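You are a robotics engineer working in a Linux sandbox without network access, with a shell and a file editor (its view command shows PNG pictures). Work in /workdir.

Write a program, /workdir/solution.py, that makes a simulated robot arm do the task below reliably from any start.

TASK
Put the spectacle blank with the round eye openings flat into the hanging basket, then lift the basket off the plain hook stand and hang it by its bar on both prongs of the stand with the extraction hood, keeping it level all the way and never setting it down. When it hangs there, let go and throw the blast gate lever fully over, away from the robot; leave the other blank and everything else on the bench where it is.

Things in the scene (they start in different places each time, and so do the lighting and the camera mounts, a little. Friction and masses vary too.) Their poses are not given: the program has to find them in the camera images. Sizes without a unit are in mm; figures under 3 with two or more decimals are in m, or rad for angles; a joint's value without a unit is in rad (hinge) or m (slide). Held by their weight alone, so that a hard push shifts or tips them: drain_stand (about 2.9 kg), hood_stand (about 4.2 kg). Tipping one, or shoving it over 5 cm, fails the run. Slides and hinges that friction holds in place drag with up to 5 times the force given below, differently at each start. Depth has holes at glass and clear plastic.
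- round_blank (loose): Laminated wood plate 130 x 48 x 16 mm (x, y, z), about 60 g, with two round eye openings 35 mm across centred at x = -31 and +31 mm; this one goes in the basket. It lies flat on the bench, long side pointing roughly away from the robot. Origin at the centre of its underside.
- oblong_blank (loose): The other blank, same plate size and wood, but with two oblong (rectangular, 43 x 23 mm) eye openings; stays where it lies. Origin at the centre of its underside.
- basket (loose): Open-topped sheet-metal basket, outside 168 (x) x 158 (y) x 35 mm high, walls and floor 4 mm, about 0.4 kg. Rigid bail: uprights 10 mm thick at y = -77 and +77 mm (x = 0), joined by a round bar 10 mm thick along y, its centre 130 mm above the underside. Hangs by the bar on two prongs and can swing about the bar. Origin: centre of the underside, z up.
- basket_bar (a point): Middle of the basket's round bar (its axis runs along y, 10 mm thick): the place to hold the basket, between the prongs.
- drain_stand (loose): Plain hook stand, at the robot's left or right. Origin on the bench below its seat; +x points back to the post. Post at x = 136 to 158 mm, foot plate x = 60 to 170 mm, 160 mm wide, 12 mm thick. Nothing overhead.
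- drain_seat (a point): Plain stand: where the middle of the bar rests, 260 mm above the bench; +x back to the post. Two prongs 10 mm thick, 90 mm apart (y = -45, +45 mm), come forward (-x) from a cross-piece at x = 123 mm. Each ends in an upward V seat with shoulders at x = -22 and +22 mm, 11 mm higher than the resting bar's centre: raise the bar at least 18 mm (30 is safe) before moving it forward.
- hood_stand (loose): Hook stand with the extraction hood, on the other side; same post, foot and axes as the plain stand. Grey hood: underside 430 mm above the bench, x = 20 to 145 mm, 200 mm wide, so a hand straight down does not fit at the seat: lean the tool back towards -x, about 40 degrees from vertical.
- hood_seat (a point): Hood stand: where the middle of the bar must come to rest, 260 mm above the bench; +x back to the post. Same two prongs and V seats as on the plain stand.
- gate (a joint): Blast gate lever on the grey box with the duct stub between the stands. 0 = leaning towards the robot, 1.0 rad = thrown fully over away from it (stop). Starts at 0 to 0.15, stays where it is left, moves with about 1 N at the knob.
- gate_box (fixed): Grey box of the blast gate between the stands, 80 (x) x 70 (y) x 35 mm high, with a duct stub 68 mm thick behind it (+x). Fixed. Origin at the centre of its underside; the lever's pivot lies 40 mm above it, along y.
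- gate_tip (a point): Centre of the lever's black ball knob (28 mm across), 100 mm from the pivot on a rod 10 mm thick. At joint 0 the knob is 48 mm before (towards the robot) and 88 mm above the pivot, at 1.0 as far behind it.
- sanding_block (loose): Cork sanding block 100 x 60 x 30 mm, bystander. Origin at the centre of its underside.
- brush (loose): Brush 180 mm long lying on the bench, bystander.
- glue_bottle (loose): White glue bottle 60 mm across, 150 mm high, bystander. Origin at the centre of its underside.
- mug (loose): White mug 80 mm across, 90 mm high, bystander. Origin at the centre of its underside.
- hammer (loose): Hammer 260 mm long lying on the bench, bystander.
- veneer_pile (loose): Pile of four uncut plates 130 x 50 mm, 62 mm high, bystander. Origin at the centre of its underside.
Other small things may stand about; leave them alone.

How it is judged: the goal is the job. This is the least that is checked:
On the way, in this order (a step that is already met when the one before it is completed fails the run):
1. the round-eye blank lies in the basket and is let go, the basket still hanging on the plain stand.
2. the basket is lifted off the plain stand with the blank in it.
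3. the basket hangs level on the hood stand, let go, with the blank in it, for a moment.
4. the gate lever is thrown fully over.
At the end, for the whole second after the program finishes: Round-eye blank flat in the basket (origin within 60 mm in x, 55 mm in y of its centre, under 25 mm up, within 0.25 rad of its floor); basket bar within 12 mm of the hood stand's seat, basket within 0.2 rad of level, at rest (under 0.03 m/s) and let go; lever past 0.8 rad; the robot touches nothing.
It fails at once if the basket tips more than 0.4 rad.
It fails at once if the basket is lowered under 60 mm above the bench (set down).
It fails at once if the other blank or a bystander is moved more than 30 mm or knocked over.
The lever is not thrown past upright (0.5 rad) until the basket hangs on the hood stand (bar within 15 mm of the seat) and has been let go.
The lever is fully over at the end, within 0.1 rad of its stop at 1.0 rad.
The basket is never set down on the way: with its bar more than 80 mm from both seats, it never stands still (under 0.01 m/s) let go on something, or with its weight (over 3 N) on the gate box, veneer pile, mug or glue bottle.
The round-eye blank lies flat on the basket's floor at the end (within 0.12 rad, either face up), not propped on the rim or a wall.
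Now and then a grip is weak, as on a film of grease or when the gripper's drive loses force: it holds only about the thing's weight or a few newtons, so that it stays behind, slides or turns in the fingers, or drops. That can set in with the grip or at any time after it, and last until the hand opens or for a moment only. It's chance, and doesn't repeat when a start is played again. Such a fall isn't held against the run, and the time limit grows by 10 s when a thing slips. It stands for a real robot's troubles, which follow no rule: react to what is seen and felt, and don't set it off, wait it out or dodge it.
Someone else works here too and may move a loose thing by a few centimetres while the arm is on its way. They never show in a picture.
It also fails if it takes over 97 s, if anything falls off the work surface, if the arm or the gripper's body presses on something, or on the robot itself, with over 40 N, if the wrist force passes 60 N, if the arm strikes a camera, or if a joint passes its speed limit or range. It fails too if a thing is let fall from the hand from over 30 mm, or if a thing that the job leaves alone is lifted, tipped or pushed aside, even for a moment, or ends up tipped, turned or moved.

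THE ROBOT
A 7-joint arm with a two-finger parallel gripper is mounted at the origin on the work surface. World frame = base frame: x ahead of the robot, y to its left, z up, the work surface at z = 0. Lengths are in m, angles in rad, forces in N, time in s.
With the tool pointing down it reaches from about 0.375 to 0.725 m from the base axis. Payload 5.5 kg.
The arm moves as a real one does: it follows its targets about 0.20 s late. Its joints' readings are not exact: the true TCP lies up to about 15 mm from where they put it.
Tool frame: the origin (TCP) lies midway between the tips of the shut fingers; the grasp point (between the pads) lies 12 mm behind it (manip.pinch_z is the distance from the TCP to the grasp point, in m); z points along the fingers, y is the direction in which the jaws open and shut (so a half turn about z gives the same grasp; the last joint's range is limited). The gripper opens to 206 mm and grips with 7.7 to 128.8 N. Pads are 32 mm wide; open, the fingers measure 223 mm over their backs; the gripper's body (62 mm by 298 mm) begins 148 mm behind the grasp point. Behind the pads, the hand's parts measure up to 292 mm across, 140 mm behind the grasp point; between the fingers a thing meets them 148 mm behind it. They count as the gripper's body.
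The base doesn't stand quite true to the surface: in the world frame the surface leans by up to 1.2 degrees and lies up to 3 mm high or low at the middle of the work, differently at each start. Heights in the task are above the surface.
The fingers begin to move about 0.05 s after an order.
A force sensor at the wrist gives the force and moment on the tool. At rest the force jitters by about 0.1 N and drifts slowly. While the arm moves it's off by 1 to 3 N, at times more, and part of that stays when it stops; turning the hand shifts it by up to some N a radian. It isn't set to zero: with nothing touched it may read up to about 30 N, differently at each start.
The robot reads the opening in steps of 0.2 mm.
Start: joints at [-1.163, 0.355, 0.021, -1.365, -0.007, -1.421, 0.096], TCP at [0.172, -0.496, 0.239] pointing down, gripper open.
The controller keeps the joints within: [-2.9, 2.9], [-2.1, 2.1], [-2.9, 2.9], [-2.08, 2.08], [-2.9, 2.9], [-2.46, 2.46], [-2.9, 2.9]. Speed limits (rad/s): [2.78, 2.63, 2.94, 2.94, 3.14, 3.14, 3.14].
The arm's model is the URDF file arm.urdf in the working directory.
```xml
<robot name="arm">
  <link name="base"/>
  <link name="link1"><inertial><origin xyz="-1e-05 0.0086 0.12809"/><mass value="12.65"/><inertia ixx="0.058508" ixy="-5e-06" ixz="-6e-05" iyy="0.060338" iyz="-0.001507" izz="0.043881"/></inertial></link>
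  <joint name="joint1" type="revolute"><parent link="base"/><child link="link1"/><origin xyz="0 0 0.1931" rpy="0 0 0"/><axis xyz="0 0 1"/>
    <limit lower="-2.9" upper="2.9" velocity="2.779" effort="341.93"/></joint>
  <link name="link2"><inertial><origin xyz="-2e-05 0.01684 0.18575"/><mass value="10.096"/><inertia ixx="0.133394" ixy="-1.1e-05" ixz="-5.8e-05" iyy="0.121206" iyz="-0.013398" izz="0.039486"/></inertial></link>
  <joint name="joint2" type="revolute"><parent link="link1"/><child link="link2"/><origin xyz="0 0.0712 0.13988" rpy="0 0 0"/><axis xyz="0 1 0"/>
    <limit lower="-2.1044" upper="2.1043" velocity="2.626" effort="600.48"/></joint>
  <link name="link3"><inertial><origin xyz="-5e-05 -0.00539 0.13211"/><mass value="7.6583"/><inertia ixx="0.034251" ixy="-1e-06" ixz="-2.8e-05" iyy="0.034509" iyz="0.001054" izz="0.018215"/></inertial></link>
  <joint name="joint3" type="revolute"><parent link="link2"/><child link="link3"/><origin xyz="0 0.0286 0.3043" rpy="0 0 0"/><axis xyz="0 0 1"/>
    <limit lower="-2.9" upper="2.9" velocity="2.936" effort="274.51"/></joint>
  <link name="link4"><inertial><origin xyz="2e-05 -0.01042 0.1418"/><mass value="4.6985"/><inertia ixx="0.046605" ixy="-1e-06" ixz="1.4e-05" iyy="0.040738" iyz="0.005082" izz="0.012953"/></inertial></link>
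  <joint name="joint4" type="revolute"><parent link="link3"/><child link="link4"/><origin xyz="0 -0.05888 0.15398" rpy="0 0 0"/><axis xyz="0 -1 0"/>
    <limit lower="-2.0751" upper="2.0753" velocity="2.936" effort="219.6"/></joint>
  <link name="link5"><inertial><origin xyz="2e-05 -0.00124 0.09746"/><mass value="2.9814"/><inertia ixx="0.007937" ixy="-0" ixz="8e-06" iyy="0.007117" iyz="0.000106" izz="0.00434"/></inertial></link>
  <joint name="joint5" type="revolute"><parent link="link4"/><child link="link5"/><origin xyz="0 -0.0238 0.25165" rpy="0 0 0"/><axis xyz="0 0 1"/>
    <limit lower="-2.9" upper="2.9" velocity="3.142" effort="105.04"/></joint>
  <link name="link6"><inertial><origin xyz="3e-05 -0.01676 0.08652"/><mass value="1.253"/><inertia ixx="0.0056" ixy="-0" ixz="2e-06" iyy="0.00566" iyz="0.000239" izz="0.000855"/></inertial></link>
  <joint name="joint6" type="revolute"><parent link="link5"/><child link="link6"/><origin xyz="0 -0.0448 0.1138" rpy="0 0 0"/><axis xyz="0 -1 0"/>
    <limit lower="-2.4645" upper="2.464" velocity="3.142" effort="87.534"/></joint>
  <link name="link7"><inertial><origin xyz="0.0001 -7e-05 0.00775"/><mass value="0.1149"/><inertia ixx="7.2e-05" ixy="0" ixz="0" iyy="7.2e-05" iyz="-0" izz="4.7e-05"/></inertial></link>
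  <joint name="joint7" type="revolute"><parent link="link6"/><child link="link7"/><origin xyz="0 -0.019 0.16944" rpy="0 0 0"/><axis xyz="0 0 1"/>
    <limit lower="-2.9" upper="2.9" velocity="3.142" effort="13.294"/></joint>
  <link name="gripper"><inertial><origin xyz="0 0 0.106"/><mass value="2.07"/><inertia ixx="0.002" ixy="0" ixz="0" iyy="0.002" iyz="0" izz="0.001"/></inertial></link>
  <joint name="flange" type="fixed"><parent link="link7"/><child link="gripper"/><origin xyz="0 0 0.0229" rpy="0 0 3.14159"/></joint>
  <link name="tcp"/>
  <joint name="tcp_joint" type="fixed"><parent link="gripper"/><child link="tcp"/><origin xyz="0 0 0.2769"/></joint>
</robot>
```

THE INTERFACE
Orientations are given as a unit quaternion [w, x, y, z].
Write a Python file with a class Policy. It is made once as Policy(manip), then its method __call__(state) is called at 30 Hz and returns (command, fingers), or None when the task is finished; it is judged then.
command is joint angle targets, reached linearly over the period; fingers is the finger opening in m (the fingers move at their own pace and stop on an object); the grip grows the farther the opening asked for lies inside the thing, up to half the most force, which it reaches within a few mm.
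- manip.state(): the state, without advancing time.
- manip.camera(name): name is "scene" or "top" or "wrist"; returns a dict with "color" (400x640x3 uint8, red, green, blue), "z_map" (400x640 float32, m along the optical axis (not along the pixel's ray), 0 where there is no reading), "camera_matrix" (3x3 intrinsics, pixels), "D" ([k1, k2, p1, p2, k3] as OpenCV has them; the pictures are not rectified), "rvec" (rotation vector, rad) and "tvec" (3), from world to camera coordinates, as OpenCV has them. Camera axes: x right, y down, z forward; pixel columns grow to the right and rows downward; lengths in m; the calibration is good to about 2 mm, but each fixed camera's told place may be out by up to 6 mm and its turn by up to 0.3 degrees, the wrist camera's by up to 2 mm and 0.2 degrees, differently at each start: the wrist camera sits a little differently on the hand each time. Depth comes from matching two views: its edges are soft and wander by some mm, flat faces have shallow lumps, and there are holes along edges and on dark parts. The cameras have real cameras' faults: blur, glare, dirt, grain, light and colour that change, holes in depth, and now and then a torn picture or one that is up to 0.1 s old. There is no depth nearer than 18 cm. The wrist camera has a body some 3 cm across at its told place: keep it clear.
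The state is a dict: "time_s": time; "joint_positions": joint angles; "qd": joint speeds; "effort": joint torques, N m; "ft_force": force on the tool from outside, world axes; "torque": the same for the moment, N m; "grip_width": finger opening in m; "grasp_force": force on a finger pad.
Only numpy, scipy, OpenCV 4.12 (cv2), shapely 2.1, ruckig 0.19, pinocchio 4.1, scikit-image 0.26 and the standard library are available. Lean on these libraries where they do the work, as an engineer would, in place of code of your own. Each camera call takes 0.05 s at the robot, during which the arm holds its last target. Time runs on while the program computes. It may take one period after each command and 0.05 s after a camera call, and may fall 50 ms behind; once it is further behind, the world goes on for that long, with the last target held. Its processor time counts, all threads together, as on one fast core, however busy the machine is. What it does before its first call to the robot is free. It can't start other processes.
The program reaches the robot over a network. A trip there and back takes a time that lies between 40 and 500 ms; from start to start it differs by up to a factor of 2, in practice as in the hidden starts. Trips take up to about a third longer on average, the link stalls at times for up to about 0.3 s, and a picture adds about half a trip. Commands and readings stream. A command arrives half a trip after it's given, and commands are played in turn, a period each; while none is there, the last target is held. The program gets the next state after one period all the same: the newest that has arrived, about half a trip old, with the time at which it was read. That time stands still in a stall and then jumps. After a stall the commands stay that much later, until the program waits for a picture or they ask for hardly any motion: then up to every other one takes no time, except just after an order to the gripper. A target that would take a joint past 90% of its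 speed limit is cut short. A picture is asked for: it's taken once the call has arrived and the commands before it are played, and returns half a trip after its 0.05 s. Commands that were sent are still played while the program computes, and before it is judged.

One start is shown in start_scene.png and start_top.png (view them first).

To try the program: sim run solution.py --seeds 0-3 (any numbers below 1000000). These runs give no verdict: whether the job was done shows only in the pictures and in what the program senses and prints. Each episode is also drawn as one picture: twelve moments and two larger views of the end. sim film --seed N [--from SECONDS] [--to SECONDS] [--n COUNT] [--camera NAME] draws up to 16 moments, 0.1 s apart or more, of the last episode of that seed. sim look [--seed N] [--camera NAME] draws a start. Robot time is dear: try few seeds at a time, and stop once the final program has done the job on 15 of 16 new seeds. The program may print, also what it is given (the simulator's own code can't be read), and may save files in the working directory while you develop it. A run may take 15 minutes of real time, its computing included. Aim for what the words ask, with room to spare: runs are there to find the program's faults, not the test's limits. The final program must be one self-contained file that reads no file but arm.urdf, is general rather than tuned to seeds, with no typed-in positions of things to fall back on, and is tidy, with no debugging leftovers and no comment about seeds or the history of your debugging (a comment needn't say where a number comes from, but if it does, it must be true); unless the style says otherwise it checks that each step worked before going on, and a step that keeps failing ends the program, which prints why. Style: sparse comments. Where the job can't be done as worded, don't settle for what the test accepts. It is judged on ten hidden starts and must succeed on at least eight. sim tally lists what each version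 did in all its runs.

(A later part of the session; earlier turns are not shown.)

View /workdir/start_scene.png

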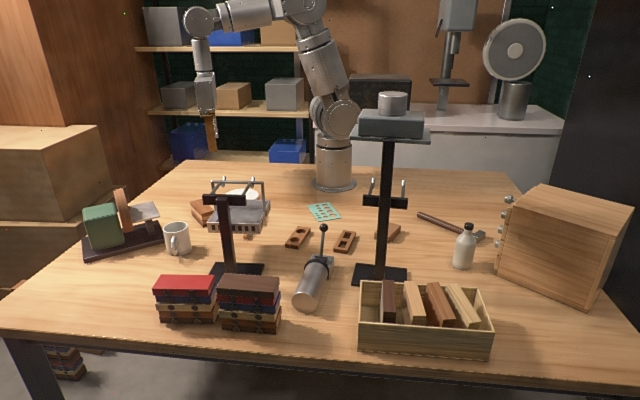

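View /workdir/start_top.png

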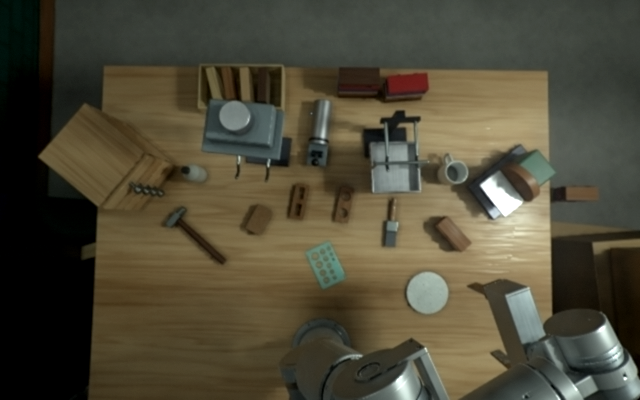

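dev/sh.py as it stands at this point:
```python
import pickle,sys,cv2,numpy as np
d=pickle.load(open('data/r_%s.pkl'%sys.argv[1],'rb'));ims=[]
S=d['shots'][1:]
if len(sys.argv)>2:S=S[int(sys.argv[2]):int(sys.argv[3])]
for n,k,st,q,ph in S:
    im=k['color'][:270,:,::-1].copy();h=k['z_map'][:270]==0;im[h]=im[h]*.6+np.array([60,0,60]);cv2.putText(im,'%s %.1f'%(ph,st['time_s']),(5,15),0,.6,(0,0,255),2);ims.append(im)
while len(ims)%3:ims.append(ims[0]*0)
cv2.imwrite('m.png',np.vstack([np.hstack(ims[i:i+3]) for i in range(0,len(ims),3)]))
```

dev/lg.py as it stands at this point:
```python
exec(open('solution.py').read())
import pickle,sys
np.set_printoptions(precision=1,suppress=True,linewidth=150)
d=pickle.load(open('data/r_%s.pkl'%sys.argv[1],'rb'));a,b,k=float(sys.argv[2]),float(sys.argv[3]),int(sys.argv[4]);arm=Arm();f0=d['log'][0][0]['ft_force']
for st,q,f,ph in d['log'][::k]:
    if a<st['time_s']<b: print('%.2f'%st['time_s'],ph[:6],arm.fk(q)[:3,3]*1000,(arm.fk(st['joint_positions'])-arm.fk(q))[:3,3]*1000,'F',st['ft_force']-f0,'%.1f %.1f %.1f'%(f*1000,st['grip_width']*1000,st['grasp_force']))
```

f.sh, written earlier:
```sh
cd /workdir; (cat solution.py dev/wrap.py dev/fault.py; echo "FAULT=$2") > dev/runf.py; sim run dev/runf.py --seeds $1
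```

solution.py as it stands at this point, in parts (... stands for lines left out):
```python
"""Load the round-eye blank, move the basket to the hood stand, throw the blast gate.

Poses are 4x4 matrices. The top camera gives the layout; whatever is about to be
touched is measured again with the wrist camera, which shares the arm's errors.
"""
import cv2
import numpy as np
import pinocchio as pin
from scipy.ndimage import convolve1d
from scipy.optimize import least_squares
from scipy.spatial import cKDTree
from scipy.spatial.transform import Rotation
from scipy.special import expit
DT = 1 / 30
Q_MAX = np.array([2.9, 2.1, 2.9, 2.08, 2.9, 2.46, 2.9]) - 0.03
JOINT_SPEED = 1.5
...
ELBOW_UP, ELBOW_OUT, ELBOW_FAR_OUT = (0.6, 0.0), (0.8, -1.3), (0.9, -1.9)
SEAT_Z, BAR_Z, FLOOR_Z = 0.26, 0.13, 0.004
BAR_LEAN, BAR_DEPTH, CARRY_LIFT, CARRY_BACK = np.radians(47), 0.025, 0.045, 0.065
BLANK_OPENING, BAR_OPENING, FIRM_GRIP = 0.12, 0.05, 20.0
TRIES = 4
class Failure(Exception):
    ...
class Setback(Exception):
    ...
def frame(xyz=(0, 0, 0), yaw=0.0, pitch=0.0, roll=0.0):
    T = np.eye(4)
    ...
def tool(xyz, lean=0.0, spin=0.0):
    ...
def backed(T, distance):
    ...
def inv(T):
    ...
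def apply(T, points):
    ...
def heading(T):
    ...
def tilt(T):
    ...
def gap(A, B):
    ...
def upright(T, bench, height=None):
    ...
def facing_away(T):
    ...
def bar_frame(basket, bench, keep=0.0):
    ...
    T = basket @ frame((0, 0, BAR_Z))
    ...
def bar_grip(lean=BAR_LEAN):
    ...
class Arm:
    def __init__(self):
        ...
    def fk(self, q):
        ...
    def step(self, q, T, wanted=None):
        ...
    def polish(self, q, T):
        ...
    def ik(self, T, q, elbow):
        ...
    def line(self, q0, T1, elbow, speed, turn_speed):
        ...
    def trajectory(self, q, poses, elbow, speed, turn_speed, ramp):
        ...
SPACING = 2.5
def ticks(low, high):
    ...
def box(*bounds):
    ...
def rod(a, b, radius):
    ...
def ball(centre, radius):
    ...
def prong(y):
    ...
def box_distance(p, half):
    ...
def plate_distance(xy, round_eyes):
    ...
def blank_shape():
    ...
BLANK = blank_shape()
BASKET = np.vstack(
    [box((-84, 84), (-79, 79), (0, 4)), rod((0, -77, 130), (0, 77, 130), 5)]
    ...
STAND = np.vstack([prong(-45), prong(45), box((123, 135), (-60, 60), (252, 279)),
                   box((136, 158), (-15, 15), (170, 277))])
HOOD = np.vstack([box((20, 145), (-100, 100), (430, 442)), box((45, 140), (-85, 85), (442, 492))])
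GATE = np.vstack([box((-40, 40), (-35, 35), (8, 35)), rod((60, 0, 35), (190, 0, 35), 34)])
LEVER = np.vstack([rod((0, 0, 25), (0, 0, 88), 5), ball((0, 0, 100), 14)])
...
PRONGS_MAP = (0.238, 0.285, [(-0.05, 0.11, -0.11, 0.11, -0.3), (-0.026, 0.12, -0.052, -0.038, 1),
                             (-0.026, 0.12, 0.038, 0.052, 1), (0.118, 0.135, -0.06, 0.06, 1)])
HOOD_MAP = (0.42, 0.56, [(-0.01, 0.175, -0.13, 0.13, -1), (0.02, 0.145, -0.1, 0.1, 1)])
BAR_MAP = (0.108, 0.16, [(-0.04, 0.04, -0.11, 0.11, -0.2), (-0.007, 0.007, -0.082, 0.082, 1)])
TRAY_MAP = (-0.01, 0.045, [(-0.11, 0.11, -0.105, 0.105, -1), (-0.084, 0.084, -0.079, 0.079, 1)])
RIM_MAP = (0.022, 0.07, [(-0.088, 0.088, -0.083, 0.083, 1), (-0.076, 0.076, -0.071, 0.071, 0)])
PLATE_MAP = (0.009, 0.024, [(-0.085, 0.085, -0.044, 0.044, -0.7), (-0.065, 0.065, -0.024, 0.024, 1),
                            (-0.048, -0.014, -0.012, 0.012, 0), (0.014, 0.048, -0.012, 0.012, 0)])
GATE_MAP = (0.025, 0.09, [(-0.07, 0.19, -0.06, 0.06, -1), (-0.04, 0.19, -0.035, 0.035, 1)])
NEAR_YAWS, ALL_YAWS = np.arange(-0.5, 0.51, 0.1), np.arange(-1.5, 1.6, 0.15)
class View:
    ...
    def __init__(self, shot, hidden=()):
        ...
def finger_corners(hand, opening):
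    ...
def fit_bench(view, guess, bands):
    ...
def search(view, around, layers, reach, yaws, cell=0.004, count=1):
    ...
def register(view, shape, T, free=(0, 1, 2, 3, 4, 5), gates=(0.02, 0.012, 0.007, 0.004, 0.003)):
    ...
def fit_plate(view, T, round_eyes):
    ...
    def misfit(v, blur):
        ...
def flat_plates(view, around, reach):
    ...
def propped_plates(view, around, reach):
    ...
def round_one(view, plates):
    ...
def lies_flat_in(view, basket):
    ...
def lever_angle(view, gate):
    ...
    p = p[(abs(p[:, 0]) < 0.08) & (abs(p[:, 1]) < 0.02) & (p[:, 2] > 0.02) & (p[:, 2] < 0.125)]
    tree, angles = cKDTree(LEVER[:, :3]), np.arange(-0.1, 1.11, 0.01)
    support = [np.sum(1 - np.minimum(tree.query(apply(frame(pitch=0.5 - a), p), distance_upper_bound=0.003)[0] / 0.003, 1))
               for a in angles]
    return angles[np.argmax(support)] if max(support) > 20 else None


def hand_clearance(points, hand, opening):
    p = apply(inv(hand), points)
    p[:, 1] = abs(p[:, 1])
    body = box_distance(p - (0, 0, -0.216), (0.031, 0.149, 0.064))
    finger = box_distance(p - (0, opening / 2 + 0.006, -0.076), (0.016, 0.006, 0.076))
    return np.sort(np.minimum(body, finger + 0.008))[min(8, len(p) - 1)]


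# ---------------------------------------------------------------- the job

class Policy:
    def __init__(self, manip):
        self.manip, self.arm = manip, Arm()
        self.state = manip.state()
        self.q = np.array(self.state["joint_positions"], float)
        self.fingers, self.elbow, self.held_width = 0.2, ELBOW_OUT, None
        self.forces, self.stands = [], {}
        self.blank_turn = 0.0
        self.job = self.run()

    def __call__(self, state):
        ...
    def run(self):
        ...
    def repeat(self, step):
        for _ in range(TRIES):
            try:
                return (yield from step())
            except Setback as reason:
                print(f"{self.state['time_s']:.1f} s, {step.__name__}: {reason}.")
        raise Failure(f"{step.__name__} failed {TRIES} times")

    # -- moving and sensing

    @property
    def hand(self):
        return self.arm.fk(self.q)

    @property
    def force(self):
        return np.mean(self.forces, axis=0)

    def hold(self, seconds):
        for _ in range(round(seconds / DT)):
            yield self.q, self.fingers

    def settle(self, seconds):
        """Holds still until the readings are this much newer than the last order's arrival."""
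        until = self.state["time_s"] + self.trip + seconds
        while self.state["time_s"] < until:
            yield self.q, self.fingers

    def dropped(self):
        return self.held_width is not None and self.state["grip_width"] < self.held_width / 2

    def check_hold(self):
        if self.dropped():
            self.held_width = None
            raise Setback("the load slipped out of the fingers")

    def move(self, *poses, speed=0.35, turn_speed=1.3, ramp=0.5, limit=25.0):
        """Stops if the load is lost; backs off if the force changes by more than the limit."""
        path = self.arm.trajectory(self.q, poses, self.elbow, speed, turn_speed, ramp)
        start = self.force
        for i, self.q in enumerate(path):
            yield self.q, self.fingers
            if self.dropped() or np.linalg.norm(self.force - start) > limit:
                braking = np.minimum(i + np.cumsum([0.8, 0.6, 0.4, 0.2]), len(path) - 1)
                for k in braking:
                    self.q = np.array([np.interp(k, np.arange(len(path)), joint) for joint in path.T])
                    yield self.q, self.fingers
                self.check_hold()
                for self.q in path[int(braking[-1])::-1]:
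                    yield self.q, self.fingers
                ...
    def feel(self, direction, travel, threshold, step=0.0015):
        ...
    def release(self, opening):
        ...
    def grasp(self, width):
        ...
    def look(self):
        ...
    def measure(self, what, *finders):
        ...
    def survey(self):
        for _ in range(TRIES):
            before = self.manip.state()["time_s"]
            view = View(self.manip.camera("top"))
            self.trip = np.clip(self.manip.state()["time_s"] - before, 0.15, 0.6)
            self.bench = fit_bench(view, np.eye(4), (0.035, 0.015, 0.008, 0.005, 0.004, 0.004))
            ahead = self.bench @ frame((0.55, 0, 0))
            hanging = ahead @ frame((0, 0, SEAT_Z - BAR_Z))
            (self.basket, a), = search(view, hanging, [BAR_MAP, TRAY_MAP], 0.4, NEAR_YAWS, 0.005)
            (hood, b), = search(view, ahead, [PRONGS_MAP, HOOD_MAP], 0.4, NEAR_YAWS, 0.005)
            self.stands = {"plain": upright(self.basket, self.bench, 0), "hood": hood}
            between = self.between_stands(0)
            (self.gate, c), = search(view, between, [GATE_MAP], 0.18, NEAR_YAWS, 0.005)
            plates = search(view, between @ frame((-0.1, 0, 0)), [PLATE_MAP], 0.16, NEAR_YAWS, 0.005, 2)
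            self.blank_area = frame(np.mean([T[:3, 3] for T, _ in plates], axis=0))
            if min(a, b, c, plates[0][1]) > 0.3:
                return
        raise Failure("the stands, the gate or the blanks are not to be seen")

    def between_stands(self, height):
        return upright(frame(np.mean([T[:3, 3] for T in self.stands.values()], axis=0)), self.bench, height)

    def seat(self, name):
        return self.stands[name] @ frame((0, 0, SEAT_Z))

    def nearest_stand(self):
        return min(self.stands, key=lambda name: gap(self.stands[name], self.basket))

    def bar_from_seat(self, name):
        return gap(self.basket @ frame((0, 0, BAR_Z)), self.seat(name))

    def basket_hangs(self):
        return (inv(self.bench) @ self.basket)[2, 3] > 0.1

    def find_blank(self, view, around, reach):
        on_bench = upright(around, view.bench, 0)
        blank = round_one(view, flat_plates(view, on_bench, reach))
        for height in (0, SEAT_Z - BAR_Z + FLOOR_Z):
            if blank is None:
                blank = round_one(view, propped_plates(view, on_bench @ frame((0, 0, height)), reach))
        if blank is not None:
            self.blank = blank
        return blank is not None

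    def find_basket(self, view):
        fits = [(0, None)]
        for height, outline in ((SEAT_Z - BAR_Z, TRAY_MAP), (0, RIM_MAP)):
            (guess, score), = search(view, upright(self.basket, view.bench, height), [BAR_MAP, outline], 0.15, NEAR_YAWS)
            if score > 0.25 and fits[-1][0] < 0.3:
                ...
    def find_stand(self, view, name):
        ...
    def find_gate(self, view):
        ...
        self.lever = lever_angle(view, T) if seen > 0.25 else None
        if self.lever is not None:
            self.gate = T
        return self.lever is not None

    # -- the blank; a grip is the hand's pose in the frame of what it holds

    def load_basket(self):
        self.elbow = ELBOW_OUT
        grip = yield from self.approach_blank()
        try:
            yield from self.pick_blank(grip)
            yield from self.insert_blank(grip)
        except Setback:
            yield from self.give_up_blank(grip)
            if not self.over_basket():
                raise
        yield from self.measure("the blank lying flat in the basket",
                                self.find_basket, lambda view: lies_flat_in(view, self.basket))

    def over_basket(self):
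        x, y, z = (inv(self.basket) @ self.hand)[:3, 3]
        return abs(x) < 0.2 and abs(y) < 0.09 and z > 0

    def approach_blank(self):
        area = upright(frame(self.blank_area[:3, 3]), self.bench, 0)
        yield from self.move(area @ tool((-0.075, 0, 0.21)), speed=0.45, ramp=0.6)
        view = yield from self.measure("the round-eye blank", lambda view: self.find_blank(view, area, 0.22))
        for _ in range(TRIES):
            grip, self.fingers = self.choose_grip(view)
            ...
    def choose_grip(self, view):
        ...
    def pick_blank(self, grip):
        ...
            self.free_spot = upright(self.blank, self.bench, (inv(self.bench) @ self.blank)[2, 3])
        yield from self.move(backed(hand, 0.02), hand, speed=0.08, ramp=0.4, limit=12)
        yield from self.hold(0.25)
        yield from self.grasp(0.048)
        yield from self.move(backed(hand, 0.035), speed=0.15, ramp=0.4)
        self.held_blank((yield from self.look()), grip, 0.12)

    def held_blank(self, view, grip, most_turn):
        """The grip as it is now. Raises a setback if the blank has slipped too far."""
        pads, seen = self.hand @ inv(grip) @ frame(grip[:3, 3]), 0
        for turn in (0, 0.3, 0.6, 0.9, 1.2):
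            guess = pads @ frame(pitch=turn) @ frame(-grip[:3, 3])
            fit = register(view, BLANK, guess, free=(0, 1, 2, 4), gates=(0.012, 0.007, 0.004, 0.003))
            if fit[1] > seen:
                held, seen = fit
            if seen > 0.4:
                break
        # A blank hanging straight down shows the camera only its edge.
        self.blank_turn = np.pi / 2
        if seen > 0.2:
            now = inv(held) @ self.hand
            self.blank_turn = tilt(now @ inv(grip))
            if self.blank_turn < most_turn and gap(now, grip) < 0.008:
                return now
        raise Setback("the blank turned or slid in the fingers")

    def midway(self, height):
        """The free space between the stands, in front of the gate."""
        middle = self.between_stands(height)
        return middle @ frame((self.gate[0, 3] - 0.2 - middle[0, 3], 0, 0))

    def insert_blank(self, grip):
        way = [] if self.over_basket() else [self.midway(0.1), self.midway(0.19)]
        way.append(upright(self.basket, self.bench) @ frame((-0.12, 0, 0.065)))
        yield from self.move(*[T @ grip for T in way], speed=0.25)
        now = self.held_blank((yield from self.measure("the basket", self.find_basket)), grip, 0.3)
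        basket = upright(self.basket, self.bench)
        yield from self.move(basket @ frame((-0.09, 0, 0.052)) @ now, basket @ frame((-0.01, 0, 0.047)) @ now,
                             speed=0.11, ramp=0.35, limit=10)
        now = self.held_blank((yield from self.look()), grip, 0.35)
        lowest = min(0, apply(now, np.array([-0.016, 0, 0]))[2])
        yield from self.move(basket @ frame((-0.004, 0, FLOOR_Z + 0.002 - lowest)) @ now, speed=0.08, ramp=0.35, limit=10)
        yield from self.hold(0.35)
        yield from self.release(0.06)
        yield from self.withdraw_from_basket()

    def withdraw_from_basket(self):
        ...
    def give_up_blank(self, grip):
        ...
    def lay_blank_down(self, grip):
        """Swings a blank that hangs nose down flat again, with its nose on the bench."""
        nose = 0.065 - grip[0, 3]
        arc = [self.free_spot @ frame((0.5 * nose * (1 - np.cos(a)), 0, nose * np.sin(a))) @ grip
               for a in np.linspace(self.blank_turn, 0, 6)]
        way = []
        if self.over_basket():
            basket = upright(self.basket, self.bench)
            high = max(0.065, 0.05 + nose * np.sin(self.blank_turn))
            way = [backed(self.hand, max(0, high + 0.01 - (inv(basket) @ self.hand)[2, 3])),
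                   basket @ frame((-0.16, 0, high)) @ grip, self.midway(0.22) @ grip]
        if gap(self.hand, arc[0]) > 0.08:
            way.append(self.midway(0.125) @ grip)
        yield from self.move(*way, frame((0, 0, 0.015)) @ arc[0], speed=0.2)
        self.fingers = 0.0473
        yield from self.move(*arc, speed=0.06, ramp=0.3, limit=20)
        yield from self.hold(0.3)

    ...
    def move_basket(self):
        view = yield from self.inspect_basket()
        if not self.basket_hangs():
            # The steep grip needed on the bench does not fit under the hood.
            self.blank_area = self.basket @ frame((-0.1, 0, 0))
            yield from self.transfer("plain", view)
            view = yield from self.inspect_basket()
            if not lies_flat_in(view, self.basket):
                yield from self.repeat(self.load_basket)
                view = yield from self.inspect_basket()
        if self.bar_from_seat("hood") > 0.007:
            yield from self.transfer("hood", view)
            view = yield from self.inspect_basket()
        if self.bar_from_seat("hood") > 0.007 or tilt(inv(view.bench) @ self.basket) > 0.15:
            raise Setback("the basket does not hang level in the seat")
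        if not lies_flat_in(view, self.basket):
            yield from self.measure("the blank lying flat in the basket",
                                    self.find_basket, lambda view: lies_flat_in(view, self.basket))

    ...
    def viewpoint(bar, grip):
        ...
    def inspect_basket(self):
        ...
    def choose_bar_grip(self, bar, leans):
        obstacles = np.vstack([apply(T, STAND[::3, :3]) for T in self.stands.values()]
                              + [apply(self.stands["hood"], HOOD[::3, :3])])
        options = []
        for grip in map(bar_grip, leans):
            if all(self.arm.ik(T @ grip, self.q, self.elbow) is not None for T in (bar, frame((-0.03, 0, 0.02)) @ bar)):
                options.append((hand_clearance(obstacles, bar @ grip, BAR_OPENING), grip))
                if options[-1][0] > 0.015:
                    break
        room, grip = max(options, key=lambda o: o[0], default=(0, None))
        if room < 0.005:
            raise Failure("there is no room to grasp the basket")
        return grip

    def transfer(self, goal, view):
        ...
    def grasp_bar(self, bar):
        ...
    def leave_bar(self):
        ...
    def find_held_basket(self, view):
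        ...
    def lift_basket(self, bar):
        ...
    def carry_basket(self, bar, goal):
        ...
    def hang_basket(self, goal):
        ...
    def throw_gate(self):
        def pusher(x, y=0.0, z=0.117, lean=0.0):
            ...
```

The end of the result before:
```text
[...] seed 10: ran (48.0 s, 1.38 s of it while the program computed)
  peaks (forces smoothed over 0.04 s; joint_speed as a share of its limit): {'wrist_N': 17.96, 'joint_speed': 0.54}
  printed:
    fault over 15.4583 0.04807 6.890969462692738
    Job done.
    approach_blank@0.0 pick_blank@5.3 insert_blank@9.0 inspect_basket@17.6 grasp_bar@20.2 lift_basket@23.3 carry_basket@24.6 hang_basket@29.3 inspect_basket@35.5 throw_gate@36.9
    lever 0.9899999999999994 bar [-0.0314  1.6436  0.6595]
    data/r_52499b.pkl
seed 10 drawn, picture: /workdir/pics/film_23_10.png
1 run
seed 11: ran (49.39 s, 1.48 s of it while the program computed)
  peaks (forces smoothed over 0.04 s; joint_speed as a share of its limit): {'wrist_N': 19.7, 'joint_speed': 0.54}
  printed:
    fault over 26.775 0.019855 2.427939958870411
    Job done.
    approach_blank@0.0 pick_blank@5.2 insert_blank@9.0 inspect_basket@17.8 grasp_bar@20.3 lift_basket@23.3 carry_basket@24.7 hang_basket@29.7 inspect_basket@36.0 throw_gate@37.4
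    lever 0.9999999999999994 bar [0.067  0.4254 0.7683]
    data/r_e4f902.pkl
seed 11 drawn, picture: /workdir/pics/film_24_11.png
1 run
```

```bash
cd /workdir; bash dev/f.sh 11 "('carry_basket',1.7,.09,.5)"; bash dev/f.sh 12 "('insert_blank',0.9,.06,.4)";  bash dev/f.sh 13 "('insert_blank',3.35,.06,.4)"
```

```text
seed 11: ran (49.46 s, 1.55 s of it while the program computed)
  peaks (forces smoothed over 0.04 s; joint_speed as a share of its limit): {'wrist_N': 19.75, 'joint_speed': 0.54}
  printed:
    fault over 26.575 0.08715300000000001 2.721319436095655
    Job done.
    approach_blank@0.0 pick_blank@5.2 insert_blank@8.9 inspect_basket@17.6 grasp_bar@20.2 lift_basket@23.1 carry_basket@24.6 hang_basket@29.6 inspect_basket@36.0 throw_gate@37.4
    lever 0.9899999999999994 bar [0.1695 0.2888 0.8102]
    data/r_94fe3c.pkl
seed 11 drawn, picture: /workdir/pics/film_25_11.png
1 run
seed 12: ran (58.83 s, 2.2 s of it while the program computed)
  peaks (forces smoothed over 0.04 s; joint_speed as a share of its limit): {'wrist_N': 18.5, 'joint_speed': 0.54}
  printed:
    fault over 10.05 0.059774 0.0
    12.1 s, load_basket: the load slipped out of the fingers.
    Job done.
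    approach_blank@0.0 pick_blank@5.2 insert_blank@9.0 give_up_blank@10.6 approach_blank@12.1 pick_blank@15.7 insert_blank@19.2 inspect_basket@28.1 grasp_bar@30.8 lift_basket@33.8 carry_basket@35.2 hang_basket@39.5 inspect_basket@46.0 throw_gate@47.5
    lever 0.9899999999999994 bar [ 0.0823 -0.6199  0.7836]
    data/r_2e0586.pkl
seed 12 drawn, picture: /workdir/pics/film_26_12.png
1 run
seed 13: ran (19.76 s, 1.38 s of it while the program computed)
  peaks (forces smoothed over 0.04 s; joint_speed as a share of its limit): {'wrist_N': 5.38, 'joint_speed': 0.54}; upsets: ['round_blank was moved 32 mm at 2.1 s']
  printed:
    fault over 12.175 0.059983 0.0
    16.4 s, load_basket: cannot see the blank lying flat in the basket.
    Stopped: there is no room to grasp the blank.
    approach_blank@0.0 pick_blank@4.9 insert_blank@8.6 give_up_blank@12.6 approach_blank@16.4
    lever None bar [-88.7946 473.3833   4.6264]
    data/r_da5cb2.pkl
seed 13 drawn, picture: /workdir/pics/film_27_13.png
1 run
```

```bash
cd /workdir; python dev/sh.py da5cb2; python dev/lg.py 94fe3c 25.8 27.2 2; sim film --seed 11 --from 25.8 --to 27.3 --n 8
```

View /workdir/m.png

```text
25.84 carry_ [ 553.7 -237.5  289.8] [13.5  0.4 -0.2] F [-5.   1.3 -7.9] 0.0 8.2 63.0
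25.91 carry_ [ 553.7 -237.5  289.8] [8.1 0.5 0.1] F [-5.   0.8 -7.9] 0.0 8.2 63.0
25.98 carry_ [ 553.8 -237.3  289.8] [4.4 0.1 0.4] F [-5.6  0.6 -7.5] 0.0 8.2 63.0
26.04 carry_ [ 553.9 -236.4  289.9] [ 2.1 -1.1  0.4] F [-4.9  0.7 -8. ] 0.0 8.2 63.0
26.11 carry_ [ 554.3 -234.1  290. ] [ 0.8 -3.4  0.1] F [-4.7  0.9 -7.6] 0.0 8.2 63.0
26.18 carry_ [ 555.  -229.8  290.2] [-0.3 -7.7 -0.4] F [-4.3  0.7 -7.5] 0.0 8.2 63.0
26.23 carry_ [ 556.1 -223.2  290.6] [ -1.6 -14.2  -0.8] F [-3.2  1.1 -7. ] 0.0 12.3 2.3
26.31 carry_ [ 557.6 -214.3  291.1] [ -3.5 -23.2  -1.5] F [-3.3  0.4 -7.4] 0.0 27.8 2.6
26.38 carry_ [ 559.4 -203.4  291.7] [ -5.8 -33.6  -2.1] F [-3.7 -1.  -7.9] 0.0 44.3 2.7
26.43 carry_ [ 561.2 -191.1  292.4] [ -7.7 -43.3  -2.7] F [-3.6 -1.4 -7.4] 0.0 58.9 2.6
26.50 carry_ [ 563.1 -178.2  293.1] [ -8.9 -51.1  -3. ] F [-3.2 -0.1 -7.1] 0.0 76.1 2.7
26.57 carry_ [ 565.1 -165.   293.8] [ -9.5 -56.7  -3.3] F [-4.7 -0.7 -8.3] 0.0 87.2 2.7
26.64 carry_ [ 567.  -151.9  294.5] [ -9.7 -60.3  -3.4] F [-5.  -0.4 -6.5] 0.0 89.2 2.6
26.71 carry_ [ 568.9 -138.7  295.2] [ -9.6 -62.2  -3.5] F [-4.7 -0.3 -7.7] 0.0 89.9 2.5
26.77 carry_ [ 570.7 -125.5  295.9] [ -9.5 -63.2  -3.6] F [-5.2  0.6 -8.5] 0.0 84.4 2.3
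26.84 carry_ [ 572.4 -112.3  296.6] [ -9.2 -63.6  -3.5] F [-5.7  0.6 -8.2] 0.0 70.4 2.2
26.91 carry_ [573.9 -99.1 297.3] [ -8.7 -63.6  -3.5] F [-5.2  1.  -7.9] 0.0 53.9 2.2
26.97 carry_ [575.3 -85.8 298.1] [ -8.4 -65.4  -3.7] F [-4.4  0.8 -8.4] 0.0 39.3 2.1
27.03 carry_ [576.4 -72.6 298.9] [ -7.6 -65.5  -3.8] F [-3.9 -0.4 -8.2] 0.0 22.2 2.0
27.10 carry_ [577.3 -59.4 299.8] [ -6.7 -65.8  -3.9] F [-2.1 -1.  -7.1] 0.0 8.2 63.9
27.17 carry_ [578.2 -46.2 300.8] [ -5.8 -66.   -4.1] F [-2.5  0.2 -7.3] 0.0 8.2 63.4
picture: /workdir/pics/part_0_11.png
```

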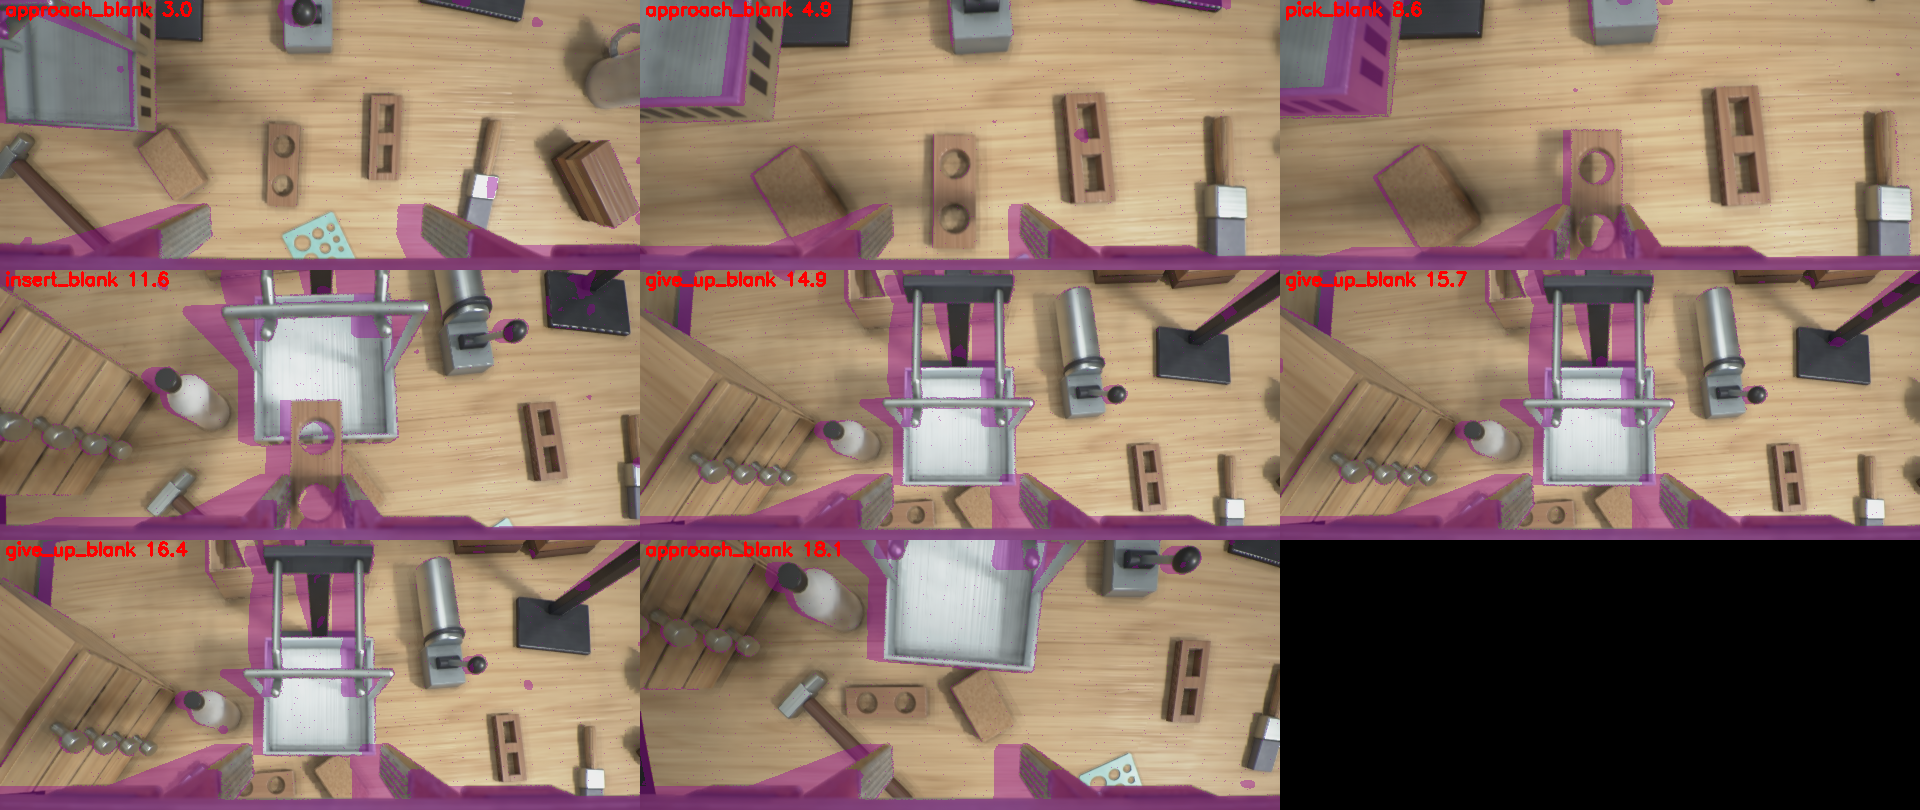

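```bash
cd /workdir; python - <<'E'
s=open('solution.py').read()
def rep(a,b):
    global s
    assert s.count(a)==1,(a,s.count(a));s=s.replace(a,b)
def between(a,b,new):
    global s
    i=s.index(a);j=s.index(b,i) if b else len(s);s=s[:i]+new+s[j:]
rep("import cv2\n","from itertools import product\n\nimport cv2\n")
between("def hand_clearance","# ---------------------------------------------------------------- the job",'''def hand_clearance(points, hand, opening):
    """Room around the hand, ignoring a few stray points. The fingers may come 8 mm closer."""
    p = apply(inv(hand), points)
    p[:, 1] = abs(p[:, 1])
    body = box_distance(p - (0, 0, -0.22), (0.031, 0.149, 0.06))
    slide = box_distance(p - (0, opening / 2 + 0.015, -0.156), (0.031, 0.028, 0.004))
    finger = box_distance(p - (0, opening / 2 + 0.006, -0.076), (0.016, 0.006, 0.076))
    return np.sort(np.min([body, slide, finger + 0.008], axis=0))[8]


''')
between("    def load_basket","    def over_basket",'''    def load_basket(self):
        self.elbow = ELBOW_OUT
        grip, roll = yield from self.approach_blank()
        try:
            yield from self.pick_blank(grip, roll)
            yield from self.insert_blank(grip)
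        except Setback as reason:
            yield from self.give_up_blank(grip)
            if not self.over_basket():
                raise
            print(f"{self.state['time_s']:.1f} s, over the basket: {reason}.")
        yield from self.confirm_blank()

    def confirm_blank(self):
        yield from self.measure("the blank lying flat in the basket",
                                self.find_basket, lambda view: lies_flat_in(view, self.basket))

''')
rep('''            yield from self.measure("the blank lying flat in the basket",
                                    self.find_basket, lambda view: lies_flat_in(view, self.basket))
''','''            yield from self.confirm_blank()
''')
between("        for _ in range(TRIES):\n            grip, self.fingers","    def held_blank",'''        for _ in range(TRIES):
            grip, roll, self.fingers = self.choose_grip(view)
            last = self.blank
            hand = last @ frame(roll=roll) @ grip
            way = [backed(hand, 0.17)] if abs(heading(last) - heading(self.hand)) > 0.6 else []
            yield from self.move(*way, backed(hand, 0.06))
            view = yield from self.measure("the round-eye blank", lambda view: self.find_blank(view, last, 0.07))
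            if (inv(last) @ self.blank)[0, 0] < 0:
                self.blank = self.blank @ frame(yaw=np.pi)
            if gap(self.blank, last) < 0.012 and abs(heading(inv(last) @ self.blank)) < 0.1:
                return grip, roll
        raise Setback("the blank keeps moving")

    def stand_points(self):
        parts = [(T, STAND) for T in self.stands.values()] + [(self.stands["hood"], HOOD)]
        return np.vstack([apply(T, shape[::3, :3]) for T, shape in parts])

    def choose_grip(self, view):
        """Grip, roll and opening: near the blank's middle, but clear of the basket and the rest."""
        p = apply(inv(self.blank), np.vstack([view.points[::3], self.stand_points(), apply(self.basket, BASKET[::5, :3])]))
        p = p[(box_distance(p[:, :2], (0.065, 0.024)) > 0.006) & (p[:, 2] > 0.005) & (np.linalg.norm(p, axis=1) < 0.35)]
        places = ((-0.02, 15), (-0.02, 20), (-0.03, 20), (-0.03, 25), (-0.03, 12), (-0.045, 15), (-0.045, 25), (-0.04, 4))
        options = []
        for roll, (x, degrees) in product((0, 0.14, -0.14), places):
            lean = np.radians(degrees)
            grip = tool((x, 0, 0.003 + 0.016 * np.sin(lean) + 0.035 * abs(roll)), lean)
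            hand = frame(roll=roll) @ grip
            if self.arm.ik(self.blank @ hand, self.q, self.elbow) is not None:
                for opening in (0.064,) if roll else (BLANK_OPENING, 0.09, 0.064):
                    room = hand_clearance(p, hand, opening) - (0.005 if roll else 0)
                    if room > 0.02:
                        return grip, roll, opening
                    options.append((room, grip, roll, opening))
        room, *choice = max(options, key=lambda o: o[0], default=(0,))
        if room < 0.004:
            raise Failure("there is no room to grasp the blank")
        return choice

    def pick_blank(self, grip, roll):
        hand, self.opening, self.blank_turn = self.blank @ frame(roll=roll) @ grip, self.fingers, 0.0
        if self.free_spot is None:
            self.free_spot = self.blank
        yield from self.move(backed(hand, 0.02), hand, speed=0.08, ramp=0.4, limit=12)
        yield from self.hold(0.25)
        yield from self.grasp(0.048)
        yield from self.move(backed(hand, 0.035), speed=0.15, ramp=0.4)
        self.held_blank((yield from self.look()), grip, 0.12)

''')
rep("        self.blank_turn = 0.0\n        self.job","        self.free_spot, self.blank_turn = None, 0.0\n        self.job")
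between("        obstacles = np.vstack([apply(T, STAND","        for grip in map(bar_grip","        obstacles, options = self.stand_points(), []\n")
between("    def insert_blank","        now = self.held_blank((yield from self.look()), grip, 0.35)",'''    def way_out(self, grip, height):
        """Poses of the held blank up to the midway point. A crosswise hand backs off before it turns."""
        blank, way = upright(self.hand @ inv(grip), self.bench, 0.125), []
        if abs(heading(blank)) > 0.6:
            blank[0, 3] = min(blank[0, 3], self.stands["plain"][0, 3] - 0.19)
            way = [blank, blank @ frame(yaw=-heading(blank))]
        return way + [self.midway(height)]

    def insert_blank(self, grip):
        basket, way = upright(self.basket, self.bench), []
        if not self.over_basket():
            way = self.way_out(grip, 0.1) + [self.midway(0.19), basket @ frame((-0.12, 0, 0.065))]
        yield from self.move(*[T @ grip for T in way], basket @ frame((-0.06, 0, 0.062)) @ grip, speed=0.25)
        now = self.held_blank((yield from self.measure("the basket", self.find_basket)), grip, 0.3)
        basket = upright(self.basket, self.bench)
        yield from self.move(basket @ frame((-0.045, 0, 0.05)) @ now, basket @ frame((-0.008, 0, 0.045)) @ now,
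                             speed=0.1, ramp=0.35, limit=10)
''')
rep("            way.append(self.midway(0.125) @ grip)","            way += [self.midway(0.125) @ grip] if way else [T @ grip for T in self.way_out(grip, 0.125)]")
open('solution.py','w').write(s)
E
cat > dev/fault2.py <<'E'
_W=Policy
class Policy(_W):
    done=False
    def carry_basket(s,bar,goal):
        g=_W.carry_basket(s,bar,goal);t0=s.state['time_s']
        for r in g:
            yield r
            if not s.done and s.state['time_s']>t0+FAULT:
                s.done=True;w=s.held_width;s.held_width=None;h=s.hand;yield from s.hold(.3);s.fingers=.07
                t=frame(h[:3,3])@frame(pitch=.35)@frame(-h[:3,3])@h
                yield from s.move(t,ramp=.3,limit=99);yield from s.hold(.5);s.fingers=0;yield from s.move(h,ramp=.3,limit=99);s.held_width=w;print('fault over',s.state['time_s'])
E
cat > dev/f2.sh <<'E'
cd /workdir; (cat solution.py dev/wrap.py dev/fault2.py; echo "FAULT=$2") > dev/runf.py; sim run dev/runf.py --seeds $1
E
bash dev/f.sh 13 "('insert_blank',2.0,.06,.4)"; bash dev/f.sh 14 "('insert_blank',3.3,.06,.4)";  bash dev/f2.sh 15 1.7
```

```text
seed 13: stopped at 22.07 s: the force at the wrist passed 60 N (22.07 s, 1.21 s of it while the program computed)
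  peaks (forces smoothed over 0.04 s; joint_speed as a share of its limit): {'wrist_N': 63.63, 'joint_speed': 0.54}; upsets: ['round_blank was moved 32 mm at 2.1 s']
  printed:
    fault over 10.7583 0.059983 0.0
    13.1 s, over the basket: the load slipped out of the fingers.
    15.5 s, load_basket: cannot see the blank lying flat in the basket.
seed 13 drawn, picture: /workdir/pics/film_28_13.png
1 run
seed 14: ran (61.78 s, 2.53 s of it while the program computed)
  peaks (forces smoothed over 0.04 s; joint_speed as a share of its limit): {'wrist_N': 10.71, 'joint_speed': 0.54}
  printed:
    fault over 12.35 0.047443000000000006 64.3985865265131
    14.3 s, over the basket: the load slipped out of the fingers.
    16.7 s, load_basket: cannot see the blank lying flat in the basket.
    Job done.
    approach_blank@0.0 pick_blank@5.1 insert_blank@8.9 give_up_blank@12.8 approach_blank@16.7 pick_blank@20.5 insert_blank@24.2 inspect_basket@30.9 grasp_bar@33.6 lift_basket@36.6 carry_basket@38.0 hang_basket@42.3 inspect_basket@48.7 throw_gate@50.2
    lever 0.9899999999999994 bar [ 0.3458 -0.5006  0.9502]
    data/r_acd992.pkl
seed 14 drawn, picture: /workdir/pics/film_29_14.png
1 run
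seed 15: ran (74.7 s, 2.14 s of it while the program computed)
  peaks (forces smoothed over 0.04 s; joint_speed as a share of its limit): {'wrist_N': 12.83, 'joint_speed': 0.54}
  printed:
    fault over 27.6917
    29.1 s, move_basket: the load slipped out of the fingers.
    Job done.
    approach_blank@0.0 pick_blank@5.0 insert_blank@8.8 inspect_basket@17.1 grasp_bar@19.6 lift_basket@22.6 carry_basket@24.0 inspect_basket@29.1 grasp_bar@32.4 lift_basket@35.3 carry_basket@36.7 hang_basket@39.4 inspect_basket@45.5 grasp_bar@46.9 lift_basket@49.8 carry_basket@51.2 hang_basket@56.0 inspect_basket@62.2 throw_gate@63.6
    lever 0.9899999999999994 bar [0.2285 0.7226 0.659 ]
    data/r_7c6a35.pkl
seed 15 drawn, picture: /workdir/pics/film_30_15.png
1 run
```

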